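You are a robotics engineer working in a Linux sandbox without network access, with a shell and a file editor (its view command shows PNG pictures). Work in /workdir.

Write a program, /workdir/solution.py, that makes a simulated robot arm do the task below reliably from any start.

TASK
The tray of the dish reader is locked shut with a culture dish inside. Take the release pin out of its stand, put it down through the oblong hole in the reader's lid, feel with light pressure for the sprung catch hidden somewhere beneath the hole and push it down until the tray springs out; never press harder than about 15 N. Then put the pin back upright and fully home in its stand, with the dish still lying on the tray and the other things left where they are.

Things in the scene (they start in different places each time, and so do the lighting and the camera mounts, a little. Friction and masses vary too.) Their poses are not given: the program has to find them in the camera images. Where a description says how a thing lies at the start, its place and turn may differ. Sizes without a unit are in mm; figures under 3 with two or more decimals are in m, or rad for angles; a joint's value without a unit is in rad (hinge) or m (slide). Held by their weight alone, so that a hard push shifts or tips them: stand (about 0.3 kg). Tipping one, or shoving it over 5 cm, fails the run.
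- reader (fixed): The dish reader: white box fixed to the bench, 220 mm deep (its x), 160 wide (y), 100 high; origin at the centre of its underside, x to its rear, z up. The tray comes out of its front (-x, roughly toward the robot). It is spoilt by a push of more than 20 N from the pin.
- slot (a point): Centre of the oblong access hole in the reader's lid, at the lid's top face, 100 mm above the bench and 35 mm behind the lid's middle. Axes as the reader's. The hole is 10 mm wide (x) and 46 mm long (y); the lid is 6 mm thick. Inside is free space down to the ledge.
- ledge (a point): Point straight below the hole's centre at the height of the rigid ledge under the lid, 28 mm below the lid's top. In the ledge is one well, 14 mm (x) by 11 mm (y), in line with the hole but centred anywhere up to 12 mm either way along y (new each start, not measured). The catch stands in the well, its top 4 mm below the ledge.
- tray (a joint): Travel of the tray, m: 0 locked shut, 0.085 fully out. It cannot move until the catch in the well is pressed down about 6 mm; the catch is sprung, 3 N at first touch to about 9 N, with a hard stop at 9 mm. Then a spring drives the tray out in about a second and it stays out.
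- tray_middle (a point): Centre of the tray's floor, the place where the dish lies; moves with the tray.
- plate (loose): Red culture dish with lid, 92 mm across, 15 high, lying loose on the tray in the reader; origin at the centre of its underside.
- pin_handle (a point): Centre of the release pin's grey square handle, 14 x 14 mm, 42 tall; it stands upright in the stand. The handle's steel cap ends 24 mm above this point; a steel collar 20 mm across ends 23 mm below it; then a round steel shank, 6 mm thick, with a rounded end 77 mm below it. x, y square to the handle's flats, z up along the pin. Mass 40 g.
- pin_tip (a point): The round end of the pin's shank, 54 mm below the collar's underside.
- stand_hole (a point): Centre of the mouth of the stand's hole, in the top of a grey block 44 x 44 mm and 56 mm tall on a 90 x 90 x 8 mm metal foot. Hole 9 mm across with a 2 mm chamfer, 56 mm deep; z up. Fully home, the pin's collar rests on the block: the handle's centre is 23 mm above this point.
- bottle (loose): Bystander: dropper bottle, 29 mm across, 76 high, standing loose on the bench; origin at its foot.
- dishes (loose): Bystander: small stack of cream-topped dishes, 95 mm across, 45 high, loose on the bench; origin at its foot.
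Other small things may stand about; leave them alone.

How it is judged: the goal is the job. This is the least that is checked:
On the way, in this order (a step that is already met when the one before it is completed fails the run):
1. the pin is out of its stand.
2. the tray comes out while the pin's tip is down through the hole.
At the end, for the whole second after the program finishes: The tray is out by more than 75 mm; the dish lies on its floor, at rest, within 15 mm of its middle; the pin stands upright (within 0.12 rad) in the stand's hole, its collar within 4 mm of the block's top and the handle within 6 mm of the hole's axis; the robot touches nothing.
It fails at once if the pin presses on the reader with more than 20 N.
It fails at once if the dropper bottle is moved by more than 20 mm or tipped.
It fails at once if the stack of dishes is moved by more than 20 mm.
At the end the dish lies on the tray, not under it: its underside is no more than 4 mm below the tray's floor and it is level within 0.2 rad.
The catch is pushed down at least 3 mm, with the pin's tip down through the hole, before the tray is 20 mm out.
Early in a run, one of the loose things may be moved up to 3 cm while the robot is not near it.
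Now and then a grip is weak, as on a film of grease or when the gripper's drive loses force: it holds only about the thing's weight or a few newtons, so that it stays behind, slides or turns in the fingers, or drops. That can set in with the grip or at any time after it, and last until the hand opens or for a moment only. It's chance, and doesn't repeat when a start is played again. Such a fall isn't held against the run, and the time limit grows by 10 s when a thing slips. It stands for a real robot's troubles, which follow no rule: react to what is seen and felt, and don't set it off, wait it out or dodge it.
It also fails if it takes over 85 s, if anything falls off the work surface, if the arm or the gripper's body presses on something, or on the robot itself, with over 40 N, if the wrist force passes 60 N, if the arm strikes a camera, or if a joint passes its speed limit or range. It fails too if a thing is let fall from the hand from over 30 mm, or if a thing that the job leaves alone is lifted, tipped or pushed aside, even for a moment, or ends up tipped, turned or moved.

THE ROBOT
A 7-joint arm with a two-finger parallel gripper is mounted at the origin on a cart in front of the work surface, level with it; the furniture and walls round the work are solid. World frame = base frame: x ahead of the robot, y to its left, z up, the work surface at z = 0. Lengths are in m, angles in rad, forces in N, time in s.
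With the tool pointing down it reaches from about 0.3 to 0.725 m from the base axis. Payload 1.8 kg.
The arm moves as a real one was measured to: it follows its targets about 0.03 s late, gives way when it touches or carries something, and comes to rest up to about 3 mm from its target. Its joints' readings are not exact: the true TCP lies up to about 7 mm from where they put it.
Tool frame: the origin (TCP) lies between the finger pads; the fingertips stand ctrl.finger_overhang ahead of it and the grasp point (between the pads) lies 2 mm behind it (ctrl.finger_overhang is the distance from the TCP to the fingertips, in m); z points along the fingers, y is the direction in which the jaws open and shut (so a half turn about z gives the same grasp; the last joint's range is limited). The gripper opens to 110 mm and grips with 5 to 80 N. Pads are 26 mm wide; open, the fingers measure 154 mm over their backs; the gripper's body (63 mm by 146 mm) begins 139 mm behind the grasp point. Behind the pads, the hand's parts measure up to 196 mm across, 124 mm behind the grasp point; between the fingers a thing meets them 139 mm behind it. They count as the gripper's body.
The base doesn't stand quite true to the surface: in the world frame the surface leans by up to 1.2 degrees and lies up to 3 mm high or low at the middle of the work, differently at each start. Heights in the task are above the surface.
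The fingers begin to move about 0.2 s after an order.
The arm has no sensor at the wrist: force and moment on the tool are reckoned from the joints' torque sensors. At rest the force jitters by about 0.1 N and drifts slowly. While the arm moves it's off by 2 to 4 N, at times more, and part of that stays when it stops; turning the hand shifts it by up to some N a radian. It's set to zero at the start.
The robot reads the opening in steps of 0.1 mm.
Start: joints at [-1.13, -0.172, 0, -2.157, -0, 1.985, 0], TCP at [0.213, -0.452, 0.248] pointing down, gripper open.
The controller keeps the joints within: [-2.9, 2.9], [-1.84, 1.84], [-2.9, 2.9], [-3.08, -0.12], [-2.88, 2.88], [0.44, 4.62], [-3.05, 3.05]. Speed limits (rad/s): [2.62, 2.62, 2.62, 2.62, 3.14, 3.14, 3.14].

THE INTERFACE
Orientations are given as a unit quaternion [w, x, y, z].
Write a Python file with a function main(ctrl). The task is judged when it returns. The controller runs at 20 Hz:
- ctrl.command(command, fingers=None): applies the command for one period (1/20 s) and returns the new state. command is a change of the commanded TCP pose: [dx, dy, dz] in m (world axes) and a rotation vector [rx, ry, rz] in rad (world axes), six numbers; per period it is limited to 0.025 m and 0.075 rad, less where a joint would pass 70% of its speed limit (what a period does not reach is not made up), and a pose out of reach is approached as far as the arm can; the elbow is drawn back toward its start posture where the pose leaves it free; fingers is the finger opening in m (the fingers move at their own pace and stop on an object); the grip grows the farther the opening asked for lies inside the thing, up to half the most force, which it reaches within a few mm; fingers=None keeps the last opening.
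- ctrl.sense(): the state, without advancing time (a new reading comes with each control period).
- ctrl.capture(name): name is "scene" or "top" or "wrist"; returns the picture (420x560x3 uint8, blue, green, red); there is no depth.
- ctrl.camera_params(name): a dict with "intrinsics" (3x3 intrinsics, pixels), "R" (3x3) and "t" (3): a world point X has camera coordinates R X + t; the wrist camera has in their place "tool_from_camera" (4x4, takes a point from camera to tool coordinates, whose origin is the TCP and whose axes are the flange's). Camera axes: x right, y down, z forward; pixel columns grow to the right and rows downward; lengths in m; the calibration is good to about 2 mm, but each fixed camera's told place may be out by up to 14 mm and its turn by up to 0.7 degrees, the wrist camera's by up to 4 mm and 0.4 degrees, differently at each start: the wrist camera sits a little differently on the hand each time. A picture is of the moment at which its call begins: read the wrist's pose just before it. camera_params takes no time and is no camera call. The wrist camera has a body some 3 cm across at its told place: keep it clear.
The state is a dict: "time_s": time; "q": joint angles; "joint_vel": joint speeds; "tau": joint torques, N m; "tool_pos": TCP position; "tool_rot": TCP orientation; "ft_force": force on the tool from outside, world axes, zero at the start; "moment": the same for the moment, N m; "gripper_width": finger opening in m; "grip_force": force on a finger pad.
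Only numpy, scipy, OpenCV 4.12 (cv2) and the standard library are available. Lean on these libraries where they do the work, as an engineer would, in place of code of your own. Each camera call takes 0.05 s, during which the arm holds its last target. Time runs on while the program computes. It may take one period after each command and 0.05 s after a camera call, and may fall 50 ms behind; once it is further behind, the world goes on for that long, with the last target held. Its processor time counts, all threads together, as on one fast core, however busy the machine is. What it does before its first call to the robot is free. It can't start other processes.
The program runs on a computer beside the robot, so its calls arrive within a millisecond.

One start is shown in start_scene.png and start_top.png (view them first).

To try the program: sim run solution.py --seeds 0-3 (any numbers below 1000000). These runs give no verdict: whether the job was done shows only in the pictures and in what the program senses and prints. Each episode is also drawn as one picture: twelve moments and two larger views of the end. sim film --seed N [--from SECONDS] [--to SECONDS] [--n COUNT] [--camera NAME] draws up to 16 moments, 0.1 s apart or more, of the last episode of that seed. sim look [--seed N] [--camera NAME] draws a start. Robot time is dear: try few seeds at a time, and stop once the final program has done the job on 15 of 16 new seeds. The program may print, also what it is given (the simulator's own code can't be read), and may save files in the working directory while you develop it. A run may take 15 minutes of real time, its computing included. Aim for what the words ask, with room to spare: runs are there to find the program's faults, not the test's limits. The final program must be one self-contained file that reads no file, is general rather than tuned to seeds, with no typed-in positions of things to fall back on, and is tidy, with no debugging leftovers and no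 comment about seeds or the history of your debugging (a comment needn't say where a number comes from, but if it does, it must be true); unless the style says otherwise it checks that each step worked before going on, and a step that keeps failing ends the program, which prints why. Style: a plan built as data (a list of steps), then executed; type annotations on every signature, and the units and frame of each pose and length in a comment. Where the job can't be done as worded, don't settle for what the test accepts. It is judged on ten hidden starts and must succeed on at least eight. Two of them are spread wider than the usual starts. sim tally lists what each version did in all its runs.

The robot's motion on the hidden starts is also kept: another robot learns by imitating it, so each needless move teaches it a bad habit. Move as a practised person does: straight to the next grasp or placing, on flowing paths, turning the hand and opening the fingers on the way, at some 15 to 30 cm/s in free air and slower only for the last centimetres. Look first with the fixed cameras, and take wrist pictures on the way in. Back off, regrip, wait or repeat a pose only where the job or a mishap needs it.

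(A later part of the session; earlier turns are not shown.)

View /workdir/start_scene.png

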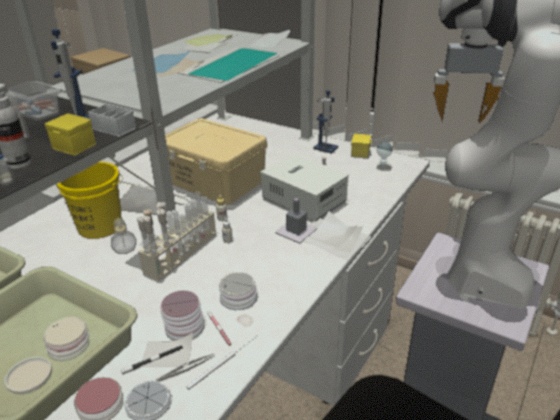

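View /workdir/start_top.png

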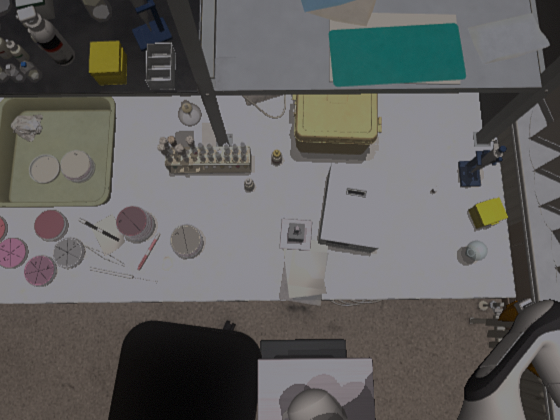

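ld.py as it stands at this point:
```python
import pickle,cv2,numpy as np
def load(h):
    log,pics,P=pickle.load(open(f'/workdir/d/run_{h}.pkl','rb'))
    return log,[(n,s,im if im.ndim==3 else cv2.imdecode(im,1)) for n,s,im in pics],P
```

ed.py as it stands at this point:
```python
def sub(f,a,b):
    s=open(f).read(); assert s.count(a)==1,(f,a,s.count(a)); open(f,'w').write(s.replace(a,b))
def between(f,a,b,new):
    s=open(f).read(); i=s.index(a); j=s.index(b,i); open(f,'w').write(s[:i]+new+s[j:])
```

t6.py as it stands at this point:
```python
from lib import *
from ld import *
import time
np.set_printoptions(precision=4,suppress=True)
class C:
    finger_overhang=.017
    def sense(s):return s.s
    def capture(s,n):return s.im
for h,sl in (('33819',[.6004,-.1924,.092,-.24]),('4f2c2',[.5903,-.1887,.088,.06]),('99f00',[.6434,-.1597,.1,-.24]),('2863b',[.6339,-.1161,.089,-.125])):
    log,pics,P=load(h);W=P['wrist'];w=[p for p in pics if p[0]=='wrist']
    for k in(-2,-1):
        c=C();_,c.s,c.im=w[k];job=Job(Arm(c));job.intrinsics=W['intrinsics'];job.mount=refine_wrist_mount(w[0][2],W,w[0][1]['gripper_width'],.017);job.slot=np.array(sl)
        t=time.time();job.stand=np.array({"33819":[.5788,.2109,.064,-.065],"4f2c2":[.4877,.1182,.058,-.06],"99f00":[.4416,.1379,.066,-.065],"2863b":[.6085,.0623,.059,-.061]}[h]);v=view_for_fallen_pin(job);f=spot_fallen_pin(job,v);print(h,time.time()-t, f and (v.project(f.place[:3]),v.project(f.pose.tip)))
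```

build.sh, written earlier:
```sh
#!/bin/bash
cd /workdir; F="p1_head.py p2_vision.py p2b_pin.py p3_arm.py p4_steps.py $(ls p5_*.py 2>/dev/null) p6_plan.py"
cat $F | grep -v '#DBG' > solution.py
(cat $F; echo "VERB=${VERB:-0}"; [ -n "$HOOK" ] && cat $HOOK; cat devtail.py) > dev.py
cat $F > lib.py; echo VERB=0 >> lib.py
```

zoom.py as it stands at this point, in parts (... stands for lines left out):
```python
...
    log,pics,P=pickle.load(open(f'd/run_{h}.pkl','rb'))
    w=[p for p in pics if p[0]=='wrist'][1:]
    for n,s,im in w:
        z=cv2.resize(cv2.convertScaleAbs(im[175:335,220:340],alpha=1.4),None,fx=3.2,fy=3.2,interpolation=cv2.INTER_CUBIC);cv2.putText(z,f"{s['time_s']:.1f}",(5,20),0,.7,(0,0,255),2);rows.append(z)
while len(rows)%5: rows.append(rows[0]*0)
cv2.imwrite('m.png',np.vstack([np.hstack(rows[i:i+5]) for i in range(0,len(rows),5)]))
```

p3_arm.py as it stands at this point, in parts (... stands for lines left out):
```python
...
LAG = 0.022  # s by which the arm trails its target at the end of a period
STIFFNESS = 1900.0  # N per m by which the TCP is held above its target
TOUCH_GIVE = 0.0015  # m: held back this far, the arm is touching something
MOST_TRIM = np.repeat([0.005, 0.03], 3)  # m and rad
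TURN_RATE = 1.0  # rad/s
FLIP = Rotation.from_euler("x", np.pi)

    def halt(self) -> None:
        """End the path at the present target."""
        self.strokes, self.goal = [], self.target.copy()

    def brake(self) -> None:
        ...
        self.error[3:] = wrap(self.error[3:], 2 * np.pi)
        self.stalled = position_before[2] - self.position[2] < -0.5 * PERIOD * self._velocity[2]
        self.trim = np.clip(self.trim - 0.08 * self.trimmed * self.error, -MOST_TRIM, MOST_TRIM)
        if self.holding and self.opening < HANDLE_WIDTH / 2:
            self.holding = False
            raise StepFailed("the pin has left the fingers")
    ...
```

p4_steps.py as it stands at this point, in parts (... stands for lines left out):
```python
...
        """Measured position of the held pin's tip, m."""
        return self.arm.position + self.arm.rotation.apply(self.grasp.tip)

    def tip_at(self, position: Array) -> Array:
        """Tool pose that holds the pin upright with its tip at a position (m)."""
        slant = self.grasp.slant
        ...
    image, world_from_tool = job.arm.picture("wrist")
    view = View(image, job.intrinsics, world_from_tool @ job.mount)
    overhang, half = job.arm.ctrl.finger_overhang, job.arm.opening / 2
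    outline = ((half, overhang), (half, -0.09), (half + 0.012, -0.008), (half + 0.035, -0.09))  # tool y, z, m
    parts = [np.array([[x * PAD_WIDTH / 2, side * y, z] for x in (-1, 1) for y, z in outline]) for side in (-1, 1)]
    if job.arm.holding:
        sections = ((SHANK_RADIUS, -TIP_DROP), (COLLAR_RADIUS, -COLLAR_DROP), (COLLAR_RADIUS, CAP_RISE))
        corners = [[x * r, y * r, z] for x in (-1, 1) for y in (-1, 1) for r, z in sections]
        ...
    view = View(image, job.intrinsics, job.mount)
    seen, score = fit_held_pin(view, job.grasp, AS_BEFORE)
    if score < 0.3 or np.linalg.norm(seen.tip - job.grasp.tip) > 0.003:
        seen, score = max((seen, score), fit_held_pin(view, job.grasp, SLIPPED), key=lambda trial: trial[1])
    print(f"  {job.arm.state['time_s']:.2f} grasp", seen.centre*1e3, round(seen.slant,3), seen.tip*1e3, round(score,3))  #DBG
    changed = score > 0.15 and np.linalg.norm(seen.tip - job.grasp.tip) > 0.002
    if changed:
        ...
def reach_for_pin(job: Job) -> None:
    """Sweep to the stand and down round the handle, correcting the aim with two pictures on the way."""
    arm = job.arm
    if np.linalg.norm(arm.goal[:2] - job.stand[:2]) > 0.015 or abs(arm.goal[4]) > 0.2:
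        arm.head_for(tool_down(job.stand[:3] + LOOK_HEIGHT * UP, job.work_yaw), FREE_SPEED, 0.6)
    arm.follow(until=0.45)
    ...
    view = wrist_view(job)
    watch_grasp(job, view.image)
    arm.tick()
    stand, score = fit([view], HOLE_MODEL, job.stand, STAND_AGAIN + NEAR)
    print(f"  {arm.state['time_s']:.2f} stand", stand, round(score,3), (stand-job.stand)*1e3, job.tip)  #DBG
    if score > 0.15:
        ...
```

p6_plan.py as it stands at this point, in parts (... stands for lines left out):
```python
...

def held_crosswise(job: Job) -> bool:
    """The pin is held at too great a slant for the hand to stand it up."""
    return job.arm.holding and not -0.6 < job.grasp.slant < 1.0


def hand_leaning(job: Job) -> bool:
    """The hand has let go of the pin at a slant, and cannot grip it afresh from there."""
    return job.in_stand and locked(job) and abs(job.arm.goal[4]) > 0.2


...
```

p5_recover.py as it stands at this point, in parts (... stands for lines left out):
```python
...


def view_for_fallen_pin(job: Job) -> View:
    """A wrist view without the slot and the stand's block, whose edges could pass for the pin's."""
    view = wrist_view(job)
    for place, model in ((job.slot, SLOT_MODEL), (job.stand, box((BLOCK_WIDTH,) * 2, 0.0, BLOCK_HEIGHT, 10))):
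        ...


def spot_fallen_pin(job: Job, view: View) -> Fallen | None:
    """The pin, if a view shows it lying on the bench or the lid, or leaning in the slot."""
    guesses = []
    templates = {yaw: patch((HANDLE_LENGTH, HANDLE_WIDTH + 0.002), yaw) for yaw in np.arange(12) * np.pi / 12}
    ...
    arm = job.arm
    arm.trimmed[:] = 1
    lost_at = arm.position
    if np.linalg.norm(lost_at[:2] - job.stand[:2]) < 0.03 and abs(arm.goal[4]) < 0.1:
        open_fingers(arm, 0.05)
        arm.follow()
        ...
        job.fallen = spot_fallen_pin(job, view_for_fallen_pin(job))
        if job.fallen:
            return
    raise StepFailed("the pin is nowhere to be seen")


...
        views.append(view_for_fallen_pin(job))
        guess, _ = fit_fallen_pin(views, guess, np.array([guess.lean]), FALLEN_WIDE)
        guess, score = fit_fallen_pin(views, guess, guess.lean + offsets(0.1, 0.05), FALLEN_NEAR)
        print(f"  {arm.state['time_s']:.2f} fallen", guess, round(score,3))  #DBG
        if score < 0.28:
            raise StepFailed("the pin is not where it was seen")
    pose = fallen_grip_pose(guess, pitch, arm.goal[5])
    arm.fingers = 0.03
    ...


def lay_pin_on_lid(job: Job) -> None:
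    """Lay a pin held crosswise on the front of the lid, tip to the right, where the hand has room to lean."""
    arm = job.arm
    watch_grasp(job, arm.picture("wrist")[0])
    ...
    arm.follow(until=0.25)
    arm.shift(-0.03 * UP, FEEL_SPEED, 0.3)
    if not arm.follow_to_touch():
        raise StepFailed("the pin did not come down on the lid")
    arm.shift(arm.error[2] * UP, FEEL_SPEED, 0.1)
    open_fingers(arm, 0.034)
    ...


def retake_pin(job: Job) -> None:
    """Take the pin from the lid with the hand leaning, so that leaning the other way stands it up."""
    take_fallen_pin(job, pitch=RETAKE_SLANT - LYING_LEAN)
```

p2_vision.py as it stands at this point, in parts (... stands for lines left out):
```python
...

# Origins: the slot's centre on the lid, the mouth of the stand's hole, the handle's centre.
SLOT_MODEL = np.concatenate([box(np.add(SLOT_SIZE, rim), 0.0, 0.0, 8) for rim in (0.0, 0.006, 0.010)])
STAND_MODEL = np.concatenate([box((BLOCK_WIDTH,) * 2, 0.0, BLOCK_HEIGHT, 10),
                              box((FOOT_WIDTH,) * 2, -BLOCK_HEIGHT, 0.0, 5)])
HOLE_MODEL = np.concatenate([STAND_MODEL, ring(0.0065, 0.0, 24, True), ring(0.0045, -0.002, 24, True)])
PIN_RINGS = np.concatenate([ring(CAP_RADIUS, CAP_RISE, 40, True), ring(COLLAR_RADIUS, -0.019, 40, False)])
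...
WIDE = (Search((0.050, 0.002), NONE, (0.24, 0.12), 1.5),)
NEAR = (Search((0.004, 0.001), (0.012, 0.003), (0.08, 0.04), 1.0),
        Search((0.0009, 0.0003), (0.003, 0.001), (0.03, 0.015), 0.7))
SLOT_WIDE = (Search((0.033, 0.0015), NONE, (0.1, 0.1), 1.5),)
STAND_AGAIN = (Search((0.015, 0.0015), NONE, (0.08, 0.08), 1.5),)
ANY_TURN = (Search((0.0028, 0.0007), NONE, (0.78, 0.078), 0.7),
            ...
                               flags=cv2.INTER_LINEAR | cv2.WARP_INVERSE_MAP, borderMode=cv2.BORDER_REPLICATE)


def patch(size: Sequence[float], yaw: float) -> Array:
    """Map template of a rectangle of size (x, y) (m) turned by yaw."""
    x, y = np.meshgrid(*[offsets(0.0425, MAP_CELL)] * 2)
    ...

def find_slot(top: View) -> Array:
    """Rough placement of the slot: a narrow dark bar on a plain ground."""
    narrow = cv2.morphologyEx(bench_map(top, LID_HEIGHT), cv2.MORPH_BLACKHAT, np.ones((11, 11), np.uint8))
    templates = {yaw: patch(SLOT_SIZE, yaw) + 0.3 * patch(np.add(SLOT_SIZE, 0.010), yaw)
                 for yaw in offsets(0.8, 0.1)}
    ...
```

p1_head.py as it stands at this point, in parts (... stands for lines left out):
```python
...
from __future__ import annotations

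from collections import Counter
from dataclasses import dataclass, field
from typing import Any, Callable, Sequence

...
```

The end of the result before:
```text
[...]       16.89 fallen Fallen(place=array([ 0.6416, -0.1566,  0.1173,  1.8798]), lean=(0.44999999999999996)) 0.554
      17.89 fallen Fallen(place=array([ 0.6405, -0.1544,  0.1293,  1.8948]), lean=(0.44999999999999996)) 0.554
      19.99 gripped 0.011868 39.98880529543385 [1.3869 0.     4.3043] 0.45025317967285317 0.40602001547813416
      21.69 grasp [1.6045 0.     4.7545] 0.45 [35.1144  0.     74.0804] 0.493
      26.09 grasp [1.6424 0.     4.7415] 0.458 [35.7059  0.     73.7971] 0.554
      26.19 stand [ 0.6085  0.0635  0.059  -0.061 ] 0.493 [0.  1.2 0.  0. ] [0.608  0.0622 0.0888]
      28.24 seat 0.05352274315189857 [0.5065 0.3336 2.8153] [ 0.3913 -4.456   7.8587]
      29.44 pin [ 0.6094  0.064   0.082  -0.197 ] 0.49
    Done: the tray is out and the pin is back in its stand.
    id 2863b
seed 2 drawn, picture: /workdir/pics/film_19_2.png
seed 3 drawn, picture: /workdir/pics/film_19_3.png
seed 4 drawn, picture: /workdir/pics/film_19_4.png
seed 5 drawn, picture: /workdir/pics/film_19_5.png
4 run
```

```bash
cd /workdir; sim film --seed 4 --from 22.4 --to 25.4 --n 12 --camera wrist; python3 - <<'E'
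from ld import *
log,pics,P=load('99f00')
for s,c,f in log:
    if 23<s['time_s']<25 or 30.2<s['time_s']<32.1: print(round(s['time_s'],2),round(s['gripper_width']*1e3,1),round(s['grip_force'],1),s['ft_force'].round(1),(s['tool_pos']*1e3).round(1))
o=[]
for n,s,im in pics:
    if n=='wrist' and 13<s['time_s']<43:
        z=cv2.resize(cv2.convertScaleAbs(im[100:330,215:345],alpha=1.4),None,fx=2,fy=2,interpolation=cv2.INTER_CUBIC);cv2.putText(z,f"{s['time_s']:.1f}",(5,20),0,.7,(0,0,255),2);o.append(z)
while len(o)%7:o.append(o[0]*0)
cv2.imwrite('m.png',np.vstack([np.hstack(o[i:i+7]) for i in range(0,len(o),7)]))
E
```

View /workdir/m.png

```text
picture: /workdir/pics/part_1_4.png
23.03 30.1 0.0 [2.1 5.3 2.3] [ 575.3 -105.3  140. ]
23.08 30.1 0.0 [2.  4.1 2.5] [ 574.2 -109.   137.2]
23.13 29.9 0.0 [-0.3  4.5  1.4] [ 573.3 -111.8  135. ]
23.18 29.9 0.0 [0.5 4.4 1.7] [ 572.6 -113.6  133.4]
23.23 29.9 0.0 [0.7 3.8 2.9] [ 572.3 -114.4  132.3]
23.28 29.9 0.0 [1.  4.3 3. ] [ 572.1 -114.5  131.6]
23.33 29.9 0.0 [0.2 3.6 3.1] [ 572.1 -114.3  131. ]
23.38 29.9 0.0 [0.1 3.2 2.7] [ 572.1 -114.1  130.4]
23.43 29.9 0.0 [0.8 3.2 4. ] [ 572.  -114.1  129.2]
23.48 29.9 0.0 [0.7 3.4 2.8] [ 571.9 -114.   127.6]
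23.53 29.9 0.0 [1.3 3.5 1.9] [ 572.  -114.   125.5]
23.58 29.9 0.0 [1.5 3.3 1.5] [ 572.  -113.8  123.3]
23.63 29.9 0.4 [1.4 4.1 1.1] [ 572.1 -113.8  121.4]
23.68 29.9 1.2 [-0.3  3.7  3. ] [ 572.1 -114.1  120.2]
23.73 29.9 1.5 [-0.1  3.8  4.3] [ 572.1 -114.3  119.7]
23.78 29.9 1.8 [-0.2  3.7  4.9] [ 572.1 -114.2  119.4]
23.83 29.9 2.1 [-0.   3.8  5.6] [ 572.1 -114.1  119.2]
23.88 29.9 2.0 [-0.2  4.2  5.3] [ 572.1 -114.1  119.1]
23.93 29.9 1.7 [-0.9  4.2  4.5] [ 572.2 -114.2  119.4]
23.98 29.9 1.3 [-1.3  4.5  3. ] [ 572.4 -114.2  119.8]
24.03 29.9 0.8 [-1.1  4.1  2.1] [ 572.7 -114.3  120.4]
24.08 29.9 0.5 [-1.4  3.7  1.6] [ 572.9 -114.3  121. ]
24.13 29.9 0.4 [-1.1  3.3  1.1] [ 573.  -114.4  121.3]
24.18 29.9 0.4 [-1.1  3.6  1. ] [ 572.9 -114.5  121.3]
24.23 29.9 0.4 [-1.2  3.3  1.1] [ 572.9 -114.5  121.3]
24.28 29.9 0.4 [-0.9  3.6  0.9] [ 572.9 -114.5  121.3]
24.33 29.9 0.4 [-1.1  3.8  0.7] [ 572.9 -114.5  121.3]
24.38 20.8 0.3 [-0.9  3.7  0.9] [ 572.9 -114.5  121.4]
24.43 9.9 40.2 [-0.2  3.4  0.6] [ 572.9 -114.6  121.5]
24.48 9.8 40.0 [-0.2  3.4  0.1] [ 572.9 -114.7  121.5]
24.58 9.8 40.0 [-0.3  3.5  0.2] [ 572.8 -114.7  121.5]
24.63 11.5 16.7 [-0.2  3.6 -0.1] [ 572.8 -114.6  121.5]
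24.68 13.5 3.3 [-0.2  3.8 -0.5] [ 573.  -114.6  121.7]
24.73 13.7 2.0 [-0.   3.7 -2.3] [ 573.5 -114.6  123. ]
24.78 13.5 1.9 [ 1.   3.6 -4.5] [ 573.9 -114.6  126.4]
24.83 12.3 1.8 [ 0.9  3.1 -4.9] [ 574.1 -114.9  132.9]
24.88 5.7 0.0 [ 1.1  3.  -4. ] [ 574.2 -114.9  142.5]
24.93 1.9 0.0 [ 0.4  3.4 -1.6] [ 574.2 -114.7  154.1]
24.98 0.7 0.0 [ 1.2  4.3 -0.3] [ 574.  -114.4  166.1]
30.25 29.9 0.0 [1.9 3.2 1.4] [ 575.1 -113.   133.3]
30.3 29.9 0.0 [1.9 3.9 1.2] [ 575.  -112.9  131.8]
30.35 29.9 0.0 [1.7 4.1 0.1] [ 575.  -112.9  129.7]
30.4 29.9 0.0 [ 1.5  3.8 -0.8] [ 575.1 -112.9  127.5]
30.45 29.9 0.0 [ 2.1  4.5 -0.7] [ 575.2 -112.9  125.6]
30.5 29.9 0.0 [ 1.2  4.5 -0.7] [ 575.3 -112.9  124. ]
30.55 29.9 0.0 [ 0.8  5.  -0.1] [ 575.4 -112.9  122.7]
30.6 29.9 0.0 [0.8 4.8 0.7] [ 575.3 -112.8  121.6]
30.65 29.9 0.0 [0.8 5.4 0.7] [ 575.3 -112.8  120.4]
30.7 29.9 1.9 [1.1 5.4 3. ] [ 575.3 -112.7  119.1]
30.75 29.9 3.2 [0.  5.6 6.2] [ 575.5 -112.8  118.6]
30.8 29.9 3.1 [-0.4  5.6  6.3] [ 575.5 -112.8  118.6]
30.85 29.9 3.1 [-0.4  5.5  6. ] [ 575.5 -112.8  118.6]
30.9 29.9 2.5 [-0.7  5.2  4.3] [ 575.6 -112.8  118.8]
30.95 29.9 1.5 [-0.5  4.9  2.4] [ 575.7 -112.7  119.2]
31.0 29.9 0.8 [-0.7  4.4  0.7] [ 575.6 -112.7  119.5]
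31.05 29.9 0.6 [-0.2  4.3 -0. ] [ 575.7 -112.7  119.6]
31.1 29.9 0.6 [0.1 4.3 0. ] [ 575.7 -112.7  119.6]
31.15 29.9 0.7 [-0.1  4.2 -0.2] [ 575.7 -112.7  119.6]
31.2 29.9 0.7 [ 0.   4.3 -0.1] [ 575.7 -112.7  119.6]
31.25 29.9 0.7 [ 0.1  4.1 -0.1] [ 575.7 -112.7  119.6]
31.3 20.8 0.7 [-0.1  4.6 -0. ] [ 575.6 -112.6  119.5]
31.35 10.6 40.1 [ 0.3  4.  -0.6] [ 575.7 -112.4  119.6]
31.4 10.5 40.0 [ 0.1  3.9 -0.9] [ 575.8 -112.4  119.6]
31.5 10.5 40.1 [ 0.1  4.  -0.7] [ 575.7 -112.5  119.6]
31.55 10.5 40.0 [-0.1  3.8 -1.3] [ 575.8 -112.5  119.7]
31.6 10.5 40.0 [ 0.3  3.8 -2.4] [ 575.9 -112.6  120.2]
31.65 10.5 40.0 [ 0.4  3.4 -3.6] [ 576.2 -112.7  121.9]
31.7 10.5 40.0 [ 1.   2.2 -5.5] [ 576.6 -112.9  125.8]
31.75 10.5 40.0 [ 1.5  2.3 -5.1] [ 576.9 -112.9  132.4]
31.8 10.5 40.0 [ 0.5  3.3 -5.7] [ 577.  -113.   141.9]
31.85 10.5 40.0 [ 2.7  1.6 -2.7] [ 576.9 -113.   153.4]
31.9 10.5 40.0 [ 1.8  1.3 -1.1] [ 576.5 -112.9  165.8]
31.95 10.5 40.0 [ 1.3  2.7 -0.1] [ 575.9 -112.7  177.7]
32.0 10.5 40.0 [ 1.1  3.2 -1.1] [ 575.3 -112.6  188.2]
32.05 10.5 40.0 [-0.6  2.2 -0.2] [ 575.  -112.7  197.1]
```

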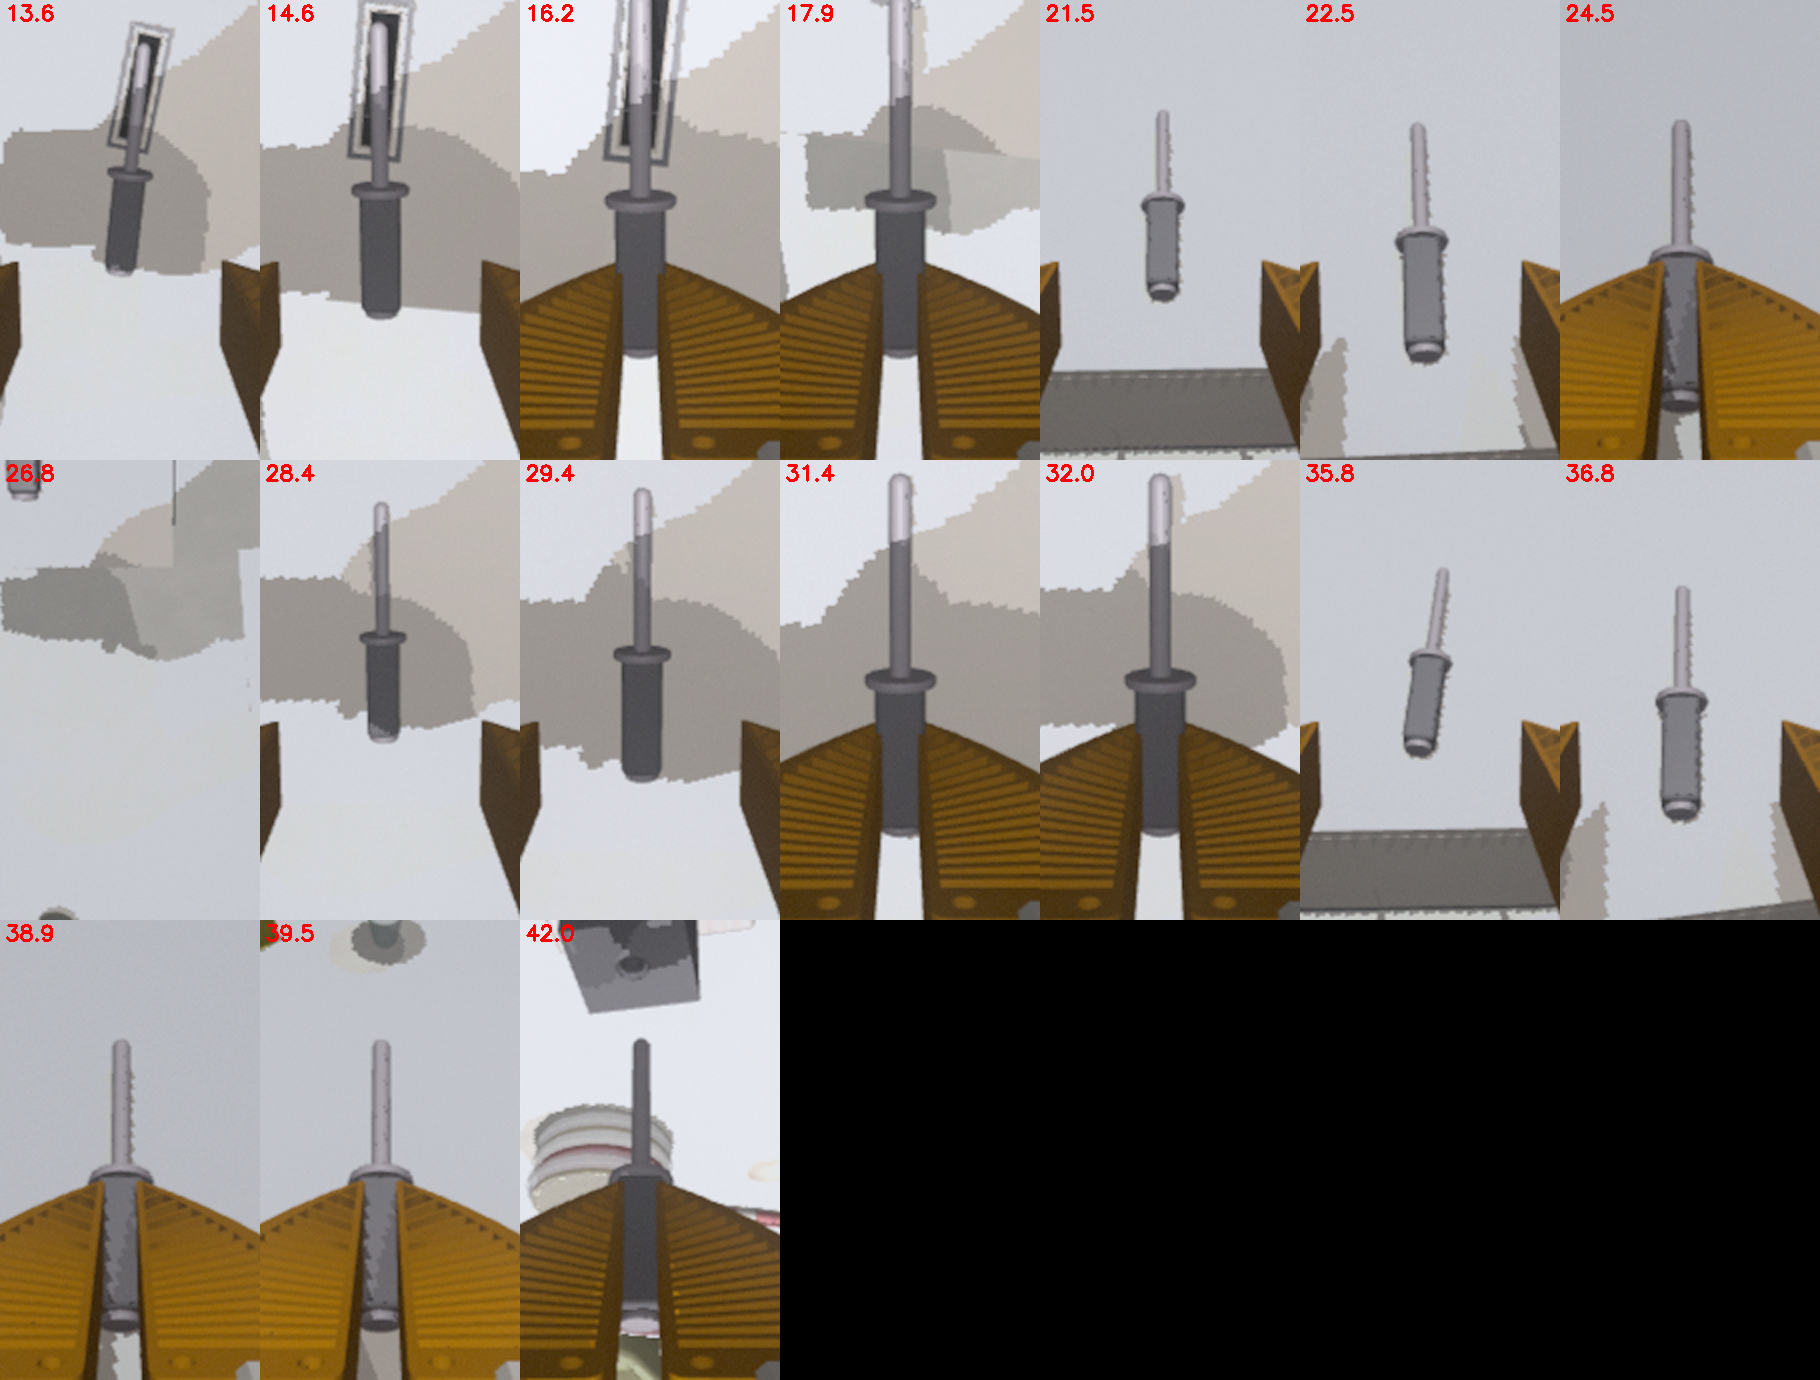

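```bash
cd /workdir; python3 - <<'E'
from ed import *
sub('p3_arm.py','''        if self.holding and''','''        push = np.linalg.norm(self.force)
        if push > BUMP_FORCE:
            self.target = self.pose + np.append(0.004 * self.force / push, np.zeros(3))
            self.halt()
            raise StepFailed(f"the hand ran into something with {push:.0f} N")
        if self.holding and''')
sub('p3_arm.py','self.strokes, self.goal = [], self.target.copy()','self.strokes, self.goal, self._velocity = [], self.target.copy(), np.zeros(6)')
sub('p3_arm.py','MOST_TRIM = ','BUMP_FORCE = 25.0  # N: more than any part of the job calls for\nMOST_TRIM = ')
sub('p4_steps.py','''        seen, score = max((seen, score), fit_held_pin(view, job.grasp, SLIPPED), key=lambda trial: trial[1])
''','''        other, other_score = fit_held_pin(view, job.grasp, SLIPPED)
        if other_score > score + 0.08:
            seen, score = other, other_score
''')
sub('p4_steps.py','STAND_AGAIN + NEAR)','STAND_AGAIN + (NEAR if job.hand_leans else LEVEL))')
sub('p4_steps.py','''    def tip_at(''','''    @property
    def hand_leans(self) -> bool:
        """Whether the hand is sent to a pose well off the vertical."""
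        return bool(np.linalg.norm(self.arm.goal[3:5]) > 0.2)

    def tip_at(''')
sub('p4_steps.py','> 0.015 or abs(arm.goal[4]) > 0.2:','> 0.015 or job.hand_leans:')
sub('p6_plan.py','abs(job.arm.goal[4]) > 0.2','job.hand_leans')
sub('p5_recover.py','abs(arm.goal[4]) < 0.1','not job.hand_leans')
sub('p2_vision.py','SLOT_WIDE =','LEVEL = tuple(replace(search, depth=NONE) for search in NEAR)\nSLOT_WIDE =')
sub('p1_head.py','dataclass, field','dataclass, field, replace')
sub('p4_steps.py','''    outline = ((half, overhang), (half, -0.09), (half + 0.012, -0.008), (half + 0.035, -0.09))  # tool y, z, m
    parts = [np.array([[x * PAD_WIDTH / 2, side * y, z] for x in (-1, 1) for y, z in outline]) for side in (-1, 1)]
''','''    outline = ((half, overhang), (half, -0.09), (half + 0.012, -0.008), (half + 0.035, -0.09))  # tool y, z, m
    parts = [np.array([[x * PAD_WIDTH / 2, side * y, z] for x in (-1, 1) for y, z in outline]) for side in (-1, 1)]
''')
E
cat > p5_recover.py <<'E'
# ---------------------------------------------------------------- getting a dropped pin back

LYING_LEANS = np.array([1.44, 1.645])  # resting on collar and tip, or on collar and handle, rad
RETAKE_PITCH = -0.75  # of the hand taking a lying pin, so that a like lean the other way stands it up, rad
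PICK_OPENING = 0.028  # m
SURVEY_HEIGHT = 0.27  # TCP above the bench when looking for the pin, m
FALLEN_ROUGH = (Search((0.008, 0.002), NONE, (0.2, 0.067), 1.0),)
FALLEN_WIDE = (Search((0.024, 0.0015), NONE, (0.3, 0.05), 1.0),)
FALLEN_NEAR = (Search((0.004, 0.001), (0.006, 0.003), (0.12, 0.04), 1.0), NEAR[1])


def lying_height(lean: float) -> float:
    """Height of a lying pin's handle centre above the surface, m."""
    return COLLAR_RADIUS + HANDLE_LENGTH / 2 * np.cos(lean)


def fit_fallen_pin(views: Sequence[View], guess: Fallen, passes: Sequence[Search],
                   any_lean: bool) -> tuple[Fallen, float]:
    """The fallen pin near the guess that fits the views best, and its score."""
    leans = [guess.lean]
    if any_lean:
        leans = LYING_LEANS if guess.lying else np.clip(guess.lean + offsets(0.1, 0.05), 0.05, 1.1)
    trials = []
    for lean in leans:
        sight = Fallen(guess.place, lean).pose.turn.inv().apply(guess.place[:3] - views[-1].eye)
        upright = lying_pin_model(sight) if guess.lying else leaning_pin_model(sight)
        place, score = fit(views, upright @ Rotation.from_euler("y", -lean).as_matrix().T, guess.place, passes)
        trials.append((Fallen(place, lean), score))
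    return max(trials, key=lambda trial: trial[1])


def within(points: Array, place: Array, centre: Sequence[float], size: Sequence[float]) -> Array:
    """Which points (m) lie over or under a rectangle given by its centre and size (m) in a placement's frame."""
    local = Rotation.from_euler("z", -place[3]).apply(points - place[:3])
    return np.all(abs(local[..., :2] - centre) < np.divide(size, 2), axis=-1)


def view_for_fallen_pin(job: Job) -> View:
    """A wrist view without the slot and the stand's block, whose edges could pass for the pin's."""
    view = wrist_view(job)
    for place, model in ((job.slot, SLOT_MODEL), (job.stand, BLOCK_MODEL)):
        view.hide(place[:3] + Rotation.from_euler("z", place[3]).apply(model[:, 0] * [1.1, 1.1, 1.0]))
    return view


def spot_fallen_pin(job: Job, view: View) -> Fallen | None:
    """The pin, if a view shows it lying on the bench or the lid, or leaning in the slot."""
    guesses = []
    templates = {yaw: patch((HANDLE_LENGTH, HANDLE_WIDTH + 0.002), yaw) for yaw in np.arange(12) * np.pi / 12}
    for surface, on_lid in ((job.slot[2] - LID_HEIGHT, False), (job.slot[2], True)):
        height = surface + COLLAR_RADIUS
        for place, _ in best_matches(narrow_and_dark(bench_map(view, height)), templates, height, 24):
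            if within(place[:3], job.slot, LID_CENTRE, LID_SIZE) == on_lid:
                guesses += [Fallen(place + [0, 0, 0, turn], np.pi / 2) for turn in (0.0, np.pi)]
    for end, lean, skew in grid(np.array([-1, 1]), np.arange(0.15, 1.0, 0.15), offsets(1.0, 0.25)):
        # The shank rests on one end of the slot, and the tip on the ledge or the collar on the lid.
        heading = job.slot[3] - end * np.pi / 2 + skew
        out = max(TIP_DROP - LEDGE_DEPTH / np.cos(lean), COLLAR_DROP + COLLAR_RADIUS * np.tan(lean))
        rest = job.slot[:3] + end * (SLOT_SIZE[1] / 2 - SHANK_RADIUS) * job.along_slot
        pointing = Fallen(np.append(rest, heading), lean).pose.pointing
        guesses.append(Fallen(np.append(rest - out * pointing, heading), lean))
    trials = sorted((fit_fallen_pin([view], guess, FALLEN_ROUGH, any_lean=False) for guess in guesses),
                    key=lambda trial: -trial[1])
    likeliest = [guess for lying in (True, False) for guess in [g for g, _ in trials if g.lying == lying][:3]]
    pin, score = max((fit_fallen_pin([view], guess, FALLEN_NEAR, any_lean=True) for guess in likeliest),
                     key=lambda trial: trial[1])
    print(f"  {job.arm.state['time_s']:.2f} spot", pin, round(score,3), [(t[0].place.round(2).tolist(), round(t[0].lean,2), round(t[1],2)) for t in trials[:3]])  #DBG
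    return pin if score > 0.36 else None


def find_pin(job: Job) -> None:
    """Look for the pin: in its stand if it was lost there, then from above, nearest place first."""
    arm = job.arm
    arm.trimmed[:] = 1
    lost_at = arm.position
    if np.linalg.norm(lost_at[:2] - job.stand[:2]) < 0.03:
        open_fingers(arm, 0.05)
        arm.follow()
        job.in_stand = pin_in_stand(job, [wrist_view(job)]) is not None
        if job.in_stand:
            return
    height = job.slot[2] - LID_HEIGHT + SURVEY_HEIGHT
    arm.shift(max(height - arm.goal[2], 0.0) * UP, 0.2)
    arm.follow(until=0.4)
    arm.fingers = 0.1
    # Camera positions in the slot's frame, m: off the reader's left and right walls, and off its front.
    round_reader = Rotation.from_euler("z", job.slot[3]).apply([[-0.04, 0.10, 0], [-0.04, -0.04, 0], [-0.18, 0.02, 0]])
    places = [*(job.slot[:3] + round_reader), job.stand[:3]]
    for place in sorted(places, key=lambda p: np.linalg.norm(p[:2] - lost_at[:2])):
        pose = tool_down([*place[:2], height], job.work_yaw)
        pose[:2] -= attitude(pose).apply(job.mount[:3, 3])[:2]
        arm.head_for(pose, FREE_SPEED, 0.6)
        arm.follow()
        job.fallen = spot_fallen_pin(job, view_for_fallen_pin(job))
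        if job.fallen:
            return
    job.in_stand = pin_in_stand(job, [wrist_view(job)]) is not None
    if not job.in_stand:
        raise StepFailed("the pin is nowhere to be seen")


def fingers_fit(job: Job, pose: Array) -> bool:
    """Whether the fingers, coming straight down to a grip pose, stay clear of the reader, its tray and the stand."""
    heights = np.arange(-0.12, 0.005, 0.008)  # tool z, m
    backs = PICK_OPENING / 2 + np.interp(heights, [-0.04, 0.017], [0.022, 0.003])
    outline = [[x * PAD_WIDTH / 2, side * y, z] for x in (-1, 1) for side in (-1, 1) for y, z in zip(backs, heights)]
    points = np.concatenate([pose[:3] + rise * UP + attitude(pose).apply(outline) for rise in (0.012, 0.04)])
    solids = [(job.slot, LID_CENTRE, LID_SIZE, job.slot[2]), (job.stand, (0, 0), (BLOCK_WIDTH,) * 2, job.stand[2])]
    if job.tray_out:
        solids.append((job.slot, (-0.19, 0), (0.10, 0.14), job.slot[2] - 0.04))
    return not any(np.any(within(points, place, centre, np.add(size, 0.008)) & (points[:, 2] < top))
                   for place, centre, size, top in solids)


def fallen_grip_pose(job: Job, pin: Fallen, pitch: float, near_yaw: float | None) -> Array:
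    """Tool pose with the jaws across a fallen pin's handle, leaning away from any wall that is too near.

    Of the two such yaws it takes the one near a given yaw or, given none, the one that puts the
    pin's tip on the camera's side, if the last joint turns that far.
    """
    if near_yaw is None:
        bearing = np.arctan2(pin.place[1], pin.place[0])
        turn = wrap(pin.place[3] - bearing, 2 * np.pi)
        near_yaw = bearing + turn if abs(turn) < 2.6 else bearing
    yaw = near_yaw + wrap(pin.place[3] - near_yaw, np.pi)
    for roll, extra in sorted(grid(offsets(0.45, 0.15), offsets(0.3, 0.3)), key=np.linalg.norm):
        pose = np.array([*(pin.place[:3] - 0.005 * pin.pose.pointing), roll, pitch + extra, yaw])
        if fingers_fit(job, pose):
            return pose
    raise StepFailed("there is no room for the fingers beside the pin")


def take_fallen_pin(job: Job, pitch: float) -> None:
    """Come down on the fallen pin with the hand at a pitch, looking twice on the way; grip it and lift it."""
    arm = job.arm
    pin, job.fallen = job.fallen, None
    views: list[View] = []
    pose = fallen_grip_pose(job, pin, pitch, None)
    for distance, opening, passes in ((0.11, 0.05, FALLEN_WIDE), (0.045, PICK_OPENING, FALLEN_ROUGH)):
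        arm.fingers = opening
        arm.head_for(pose + np.append(attitude(pose).apply(-distance * UP) + 0.025 * UP, np.zeros(3)),
                     0.1 if views else FREE_SPEED, 0.5)
        arm.follow(until=0.1)
        views.append(view_for_fallen_pin(job))
        pin, _ = fit_fallen_pin(views, pin, passes, any_lean=False)
        pin, score = fit_fallen_pin(views, pin, FALLEN_NEAR, any_lean=True)
        print(f"  {arm.state['time_s']:.2f} fallen", pin, round(score,3), pose)  #DBG
        if score < 0.28:
            raise StepFailed("the pin is not where it was seen")
        pose = fallen_grip_pose(job, pin, pitch, pose[5])
    arm.head_for(pose + [0, 0, 0.03, 0, 0, 0], 0.08)
    arm.follow(until=0.25)
    arm.shift(-0.03 * UP, FEEL_SPEED, 0.3)
    centre = pin.place[:3].copy()
    if arm.follow_to_touch():
        if pin.lying:  # the fingertips stand on the surface, which tells its height
            corners = grid(offsets(1, 1) * PAD_WIDTH / 2, offsets(1, 1) * arm.opening / 2, np.array([arm.ctrl.finger_overhang]))
            centre[2] = arm.position[2] + arm.rotation.apply(corners)[:, 2].min() + lying_height(pin.lean)
        arm.shift((arm.error[2] + 0.002) * UP, FEEL_SPEED, 0.15)
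        arm.follow()
    arm.trimmed[:] = 1
    in_hand, pointing = arm.rotation.inv().apply([centre - arm.position, pin.pose.pointing])
    slant = Rotation.from_euler("y", np.arctan2(pointing[0], pointing[2]))
    close_on_pin(job, PinPose(in_hand * [1, 0, 1], slant * FLIP))
    if not pin.lying:  # out of the slot along the shank
        arm.shift(-0.055 * pin.pose.pointing, 0.06)
        arm.follow(until=0.3)
    arm.shift((job.slot[2] + 0.11 - arm.goal[2]) * UP, 0.2)
    arm.follow(until=0.3)


def pick_up_pin(job: Job) -> None:
    """Take the fallen pin from above."""
    take_fallen_pin(job, pitch=0.0)


def lay_pin_on_lid(job: Job) -> None:
    """Lay a pin held crosswise on the front of the lid, tip to the right, where the hand has room to lean."""
    arm = job.arm
    centre = job.slot[:3] + Rotation.from_euler("z", job.slot[3]).apply([-0.075, 0.025, COLLAR_RADIUS])
    side = np.sign(job.grasp.slant)
    pitch = np.clip(job.grasp.slant - side * np.pi / 2, -0.6, 0.6)
    pose = np.array([0, 0, 0, 0, pitch, job.work_yaw if side > 0 else job.work_yaw + np.pi])
    pose[:3] = centre - attitude(pose).apply(job.grasp.centre)
    arm.head_for(np.array([*pose[:2], arm.goal[2], *pose[3:]]), FREE_SPEED, 0.6)
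    arm.follow(until=0.4)
    arm.head_for(pose + [0, 0, 0.02, 0, 0, 0], 0.15)
    arm.follow(until=0.25)
    arm.shift(-0.04 * UP, FEEL_SPEED, 0.3)
    if not arm.follow_to_touch():
        raise StepFailed("the pin did not come down on the lid")
    arm.shift(arm.error[2] * UP, FEEL_SPEED, 0.1)
    open_fingers(arm, 0.034)
    arm.trimmed[:] = 1
    arm.shift(0.08 * UP, 0.15)
    arm.follow(until=0.4)
    job.fallen = Fallen(np.append(centre, job.work_yaw), np.pi / 2)


def retake_pin(job: Job) -> None:
    """Take the pin from the lid with the hand leaning, so that leaning the other way stands it up."""
    take_fallen_pin(job, RETAKE_PITCH)


E
python3 - <<'E'
from ed import *
sub('p2_vision.py','''STAND_MODEL = np.concatenate([box((BLOCK_WIDTH,) * 2, 0.0, BLOCK_HEIGHT, 10),
                              box((FOOT_WIDTH,) * 2, -BLOCK_HEIGHT, 0.0, 5)])''','''BLOCK_MODEL = box((BLOCK_WIDTH,) * 2, 0.0, BLOCK_HEIGHT, 10)
STAND_MODEL = np.concatenate([BLOCK_MODEL, box((FOOT_WIDTH,) * 2, -BLOCK_HEIGHT, 0.0, 5)])''')
sub('p2_vision.py','cv2.morphologyEx(bench_map(top, LID_HEIGHT), cv2.MORPH_BLACKHAT, np.ones((11, 11), np.uint8))','narrow_and_dark(bench_map(top, LID_HEIGHT))')
sub('p2_vision.py','def patch(','''def narrow_and_dark(picture: Array) -> Array:
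    """What stands out in a map as dark and under 3 cm wide; broad shadows drop out."""
    return cv2.morphologyEx(picture, cv2.MORPH_BLACKHAT, np.ones((11, 11), np.uint8))


def patch(''')
sub('p6_plan.py','not -0.6 < job.grasp.slant < 1.0','not -0.6 < job.grasp.slant < 1.05')
E
HOOK=hook1.py ./build.sh; python3 t6.py | sed 's/np.float64//g' | head -0; sim run dev.py --seeds 2-3 | sed 's/np.float64//g' | grep -v ' red \| grasp'
```

```text
seed 2: ran (53.45 s, 0.55 s of it while the program computed)
  peaks (forces smoothed over 0.04 s; joint_speed as a share of its limit): {'wrist_N': 7.5, 'joint_speed': 0.56}
  printed:
      survey [ 0.61  -0.195  0.1   -0.3  ] [0.595 0.207 0.064 0.   ] [1.6369 1.1702] [1.4414 0.9889]
      3.10 stand [ 0.5796  0.2128  0.059  -0.065 ] 0.426 [0.5796 0.1807 0.1814]
      3.20 pin [0.5796 0.2126 0.082  0.267 ] 0.364
      3.90 stand [ 0.5788  0.2109  0.064  -0.065 ] 0.4 [0.5828 0.2115 0.1341]
      4.00 pin [0.5786 0.21   0.087  0.325 ] 0.347
      5.10 gripped 0.011868 39.999920360860415 [0. 0. 0.] -0.02 0.35346725583076477
      7.40 slot [ 0.6002 -0.1925  0.09   -0.245 ] 0.578 [ 0.602  -0.1466  0.1351]
    7.5 s: could not carry the pin to the slot: the pin has left the fingers
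      9.15 spot Fallen(place=array([0.666 , 0.0036, 0.006 , 2.0004]), lean=(1.645)) 0.528 [([0.67, 0.01, -0.0, 1.96], 1.57, 0.45), ([0.65, 0.04, -0.0, 5.1], 1.57, 0.32), ([0.67, 0.0, -0.0, 5.1], 1.57, 0.27)]
      13.72 fallen Fallen(place=array([0.665 , 0.0031, 0.011 , 1.9854]), lean=(1.44)) 0.498 [ 0.6681 -0.001   0.0056  0.      0.      2.0004]
      14.82 fallen Fallen(place=array([0.665 , 0.0034, 0.008 , 1.9854]), lean=(1.44)) 0.472 [ 0.667  -0.0014  0.0117  0.      0.      1.9854]
      17.32 gripped 0.011592 40.08225036057411 [5.4319 0.     4.8795] 1.416299924887099 0.31042176485061646
      25.68 fallen Fallen(place=array([ 0.5312, -0.1538,  0.098 , -1.7758]), lean=(1.645)) 0.421 [ 0.5348 -0.1452  0.1     0.     -0.75   -1.8158]
      26.88 fallen Fallen(place=array([ 0.5326, -0.1507,  0.103 , -1.8008]), lean=(1.645)) 0.41 [ 0.5322 -0.1489  0.0976  0.     -0.75   -1.7758]
      29.02 gripped 0.011453999999999999 40.21018461729 [-4.4443  0.     15.3999] 0.8514775373398289 0.3805963397026062
      32.17 stand [ 0.5788  0.2121  0.064  -0.065 ] 0.588 [0.  1.2 0.  0. ] [0.5779 0.2093 0.0963]
      34.12 seat 0.0531541306064187 [0.0456 0.2727 1.6422] [ 0.1409 -3.2297  2.0723]
      35.38 pin [ 0.5795  0.2142  0.087  -0.221 ] 0.4
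      36.52 stand [ 0.5781  0.2107  0.064  -0.025 ] 0.452 [0.5751 0.205  0.1725]
      36.62 pin [ 0.5781  0.2107  0.087  -0.337 ] 0.393
      37.23 stand [ 0.5783  0.2109  0.062  -0.035 ] 0.438 [0.5785 0.2101 0.1373]
      37.33 pin [ 0.5778  0.2114  0.085  -0.171 ] 0.411
      38.42 gripped 0.011868 40.37174941546837 [0. 0. 0.] -0.02 0.36550116539001465
      40.73 slot [ 0.6005 -0.1925  0.09   -0.245 ] 0.67 [ 0.5941 -0.1456  0.1247]
      41.17 slot [ 0.6004 -0.1927  0.092  -0.245 ] 0.435 [ 0.5961 -0.2041  0.1184]
      43.17 touch True 0.028826766913393448 [ 0.3065 -0.0263  2.0129] [-2.6645 -1.6435  5.5322]
      43.77 found at -4.292931858164256 32.82676691339345
      48.52 stand [ 0.5783  0.2109  0.062  -0.06  ] 0.393 [  0.   0.   0. -25.] [0.5781 0.2102 0.0925]
      50.58 seat 0.05459732588684904 [ 0.2184 -0.1695  1.7422] [ 0.1769 -0.2656  2.7545]
      51.77 pin [ 0.5785  0.2093  0.085  -0.372 ] 0.429
    Done: the tray is out and the pin is back in its stand.
    id 33819
seed 3: ran (29.86 s, 1.01 s of it while the program computed)
  peaks (forces smoothed over 0.04 s; joint_speed as a share of its limit): {'wrist_N': 30.29, 'joint_speed': 0.33}
  printed:
      survey [ 0.59   -0.2075  0.1     0.    ] [ 0.4885  0.1     0.064  -0.18  ] [1.6281 1.018 ] [1.5242 1.1867]
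      2.60 stand [ 0.4881  0.1188  0.057  -0.06  ] 0.375 [0.4757 0.0756 0.1818]
      2.70 pin [ 0.4876  0.1184  0.08   -0.256 ] 0.266
      3.30 stand [ 0.4877  0.1182  0.058  -0.06  ] 0.377 [0.4879 0.1151 0.1323]
      3.40 pin [ 0.4872  0.118   0.081  -0.256 ] 0.254
      4.50 gripped 0.011868 40.560129934733595 [0.2   0.    0.002] -0.01 0.2989189922809601
    6.5 s: could not carry the pin to the slot: the pin has left the fingers
      8.10 spot Fallen(place=array([ 0.6119, -0.08  ,  0.01  ,  0.4046]), lean=(1.645)) 0.397 [([0.61, -0.08, 0.01, 0.39], 1.57, 0.31), ([0.58, -0.17, 0.15, -1.25], (0.3), 0.3), ([0.58, -0.17, 0.14, -1.37], (0.45), 0.24)]
      10.94 fallen Fallen(place=array([ 0.6119, -0.0804,  0.009 ,  0.4046]), lean=(1.44)) 0.476 [ 0.6073 -0.082   0.0096  0.      0.      0.4046]
      12.09 fallen Fallen(place=array([ 0.6123, -0.0807,  0.009 ,  0.4046]), lean=(1.44)) 0.456 [ 0.6074 -0.0823  0.0097  0.      0.      0.4046]
    12.5 s: could not pick up the pin: the hand ran into something with 34 N
      16.14 spot Fallen(place=array([ 0.612 , -0.0799,  0.01  ,  0.4046]), lean=(1.645)) 0.399 [([0.61, -0.08, 0.01, 0.39], 1.57, 0.32), ([0.58, -0.17, 0.15, -1.25], (0.3), 0.28), ([0.58, -0.17, 0.14, -1.27], (0.45), 0.24)]
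      18.87 fallen Fallen(place=array([ 0.6118, -0.0802,  0.006 ,  0.4046]), lean=(1.44)) 0.484 [ 0.6074 -0.0819  0.0096  0.      0.      0.4046]
      20.07 fallen Fallen(place=array([ 0.6123, -0.0808,  0.007 ,  0.4046]), lean=(1.44)) 0.453 [ 0.6073 -0.0821  0.0067  0.      0.      0.4046]
    20.5 s: could not pick up the pin: the hand ran into something with 29 N
      24.07 spot Fallen(place=array([ 0.612 , -0.0799,  0.01  ,  0.4046]), lean=(1.645)) 0.389 [([0.61, -0.08, 0.01, 0.39], 1.57, 0.31), ([0.58, -0.17, 0.15, -1.25], (0.3), 0.29), ([0.58, -0.17, 0.14, -1.27], (0.45), 0.24)]
      26.88 fallen Fallen(place=array([ 0.612 , -0.0801,  0.007 ,  0.4046]), lean=(1.44)) 0.485 [ 0.6074 -0.0819  0.0096  0.      0.      0.4046]
      28.02 fallen Fallen(place=array([ 0.6124, -0.0806,  0.009 ,  0.4046]), lean=(1.44)) 0.458 [ 0.6074 -0.082   0.0077  0.      0.      0.4046]
    28.4 s: could not pick up the pin: the hand ran into something with 26 N
    Giving up after 3 tries to pick up the pin.
    id 4f2c2
seed 2 drawn, picture: /workdir/pics/film_21_2.png
seed 3 drawn, picture: /workdir/pics/film_21_3.png
2 run
```

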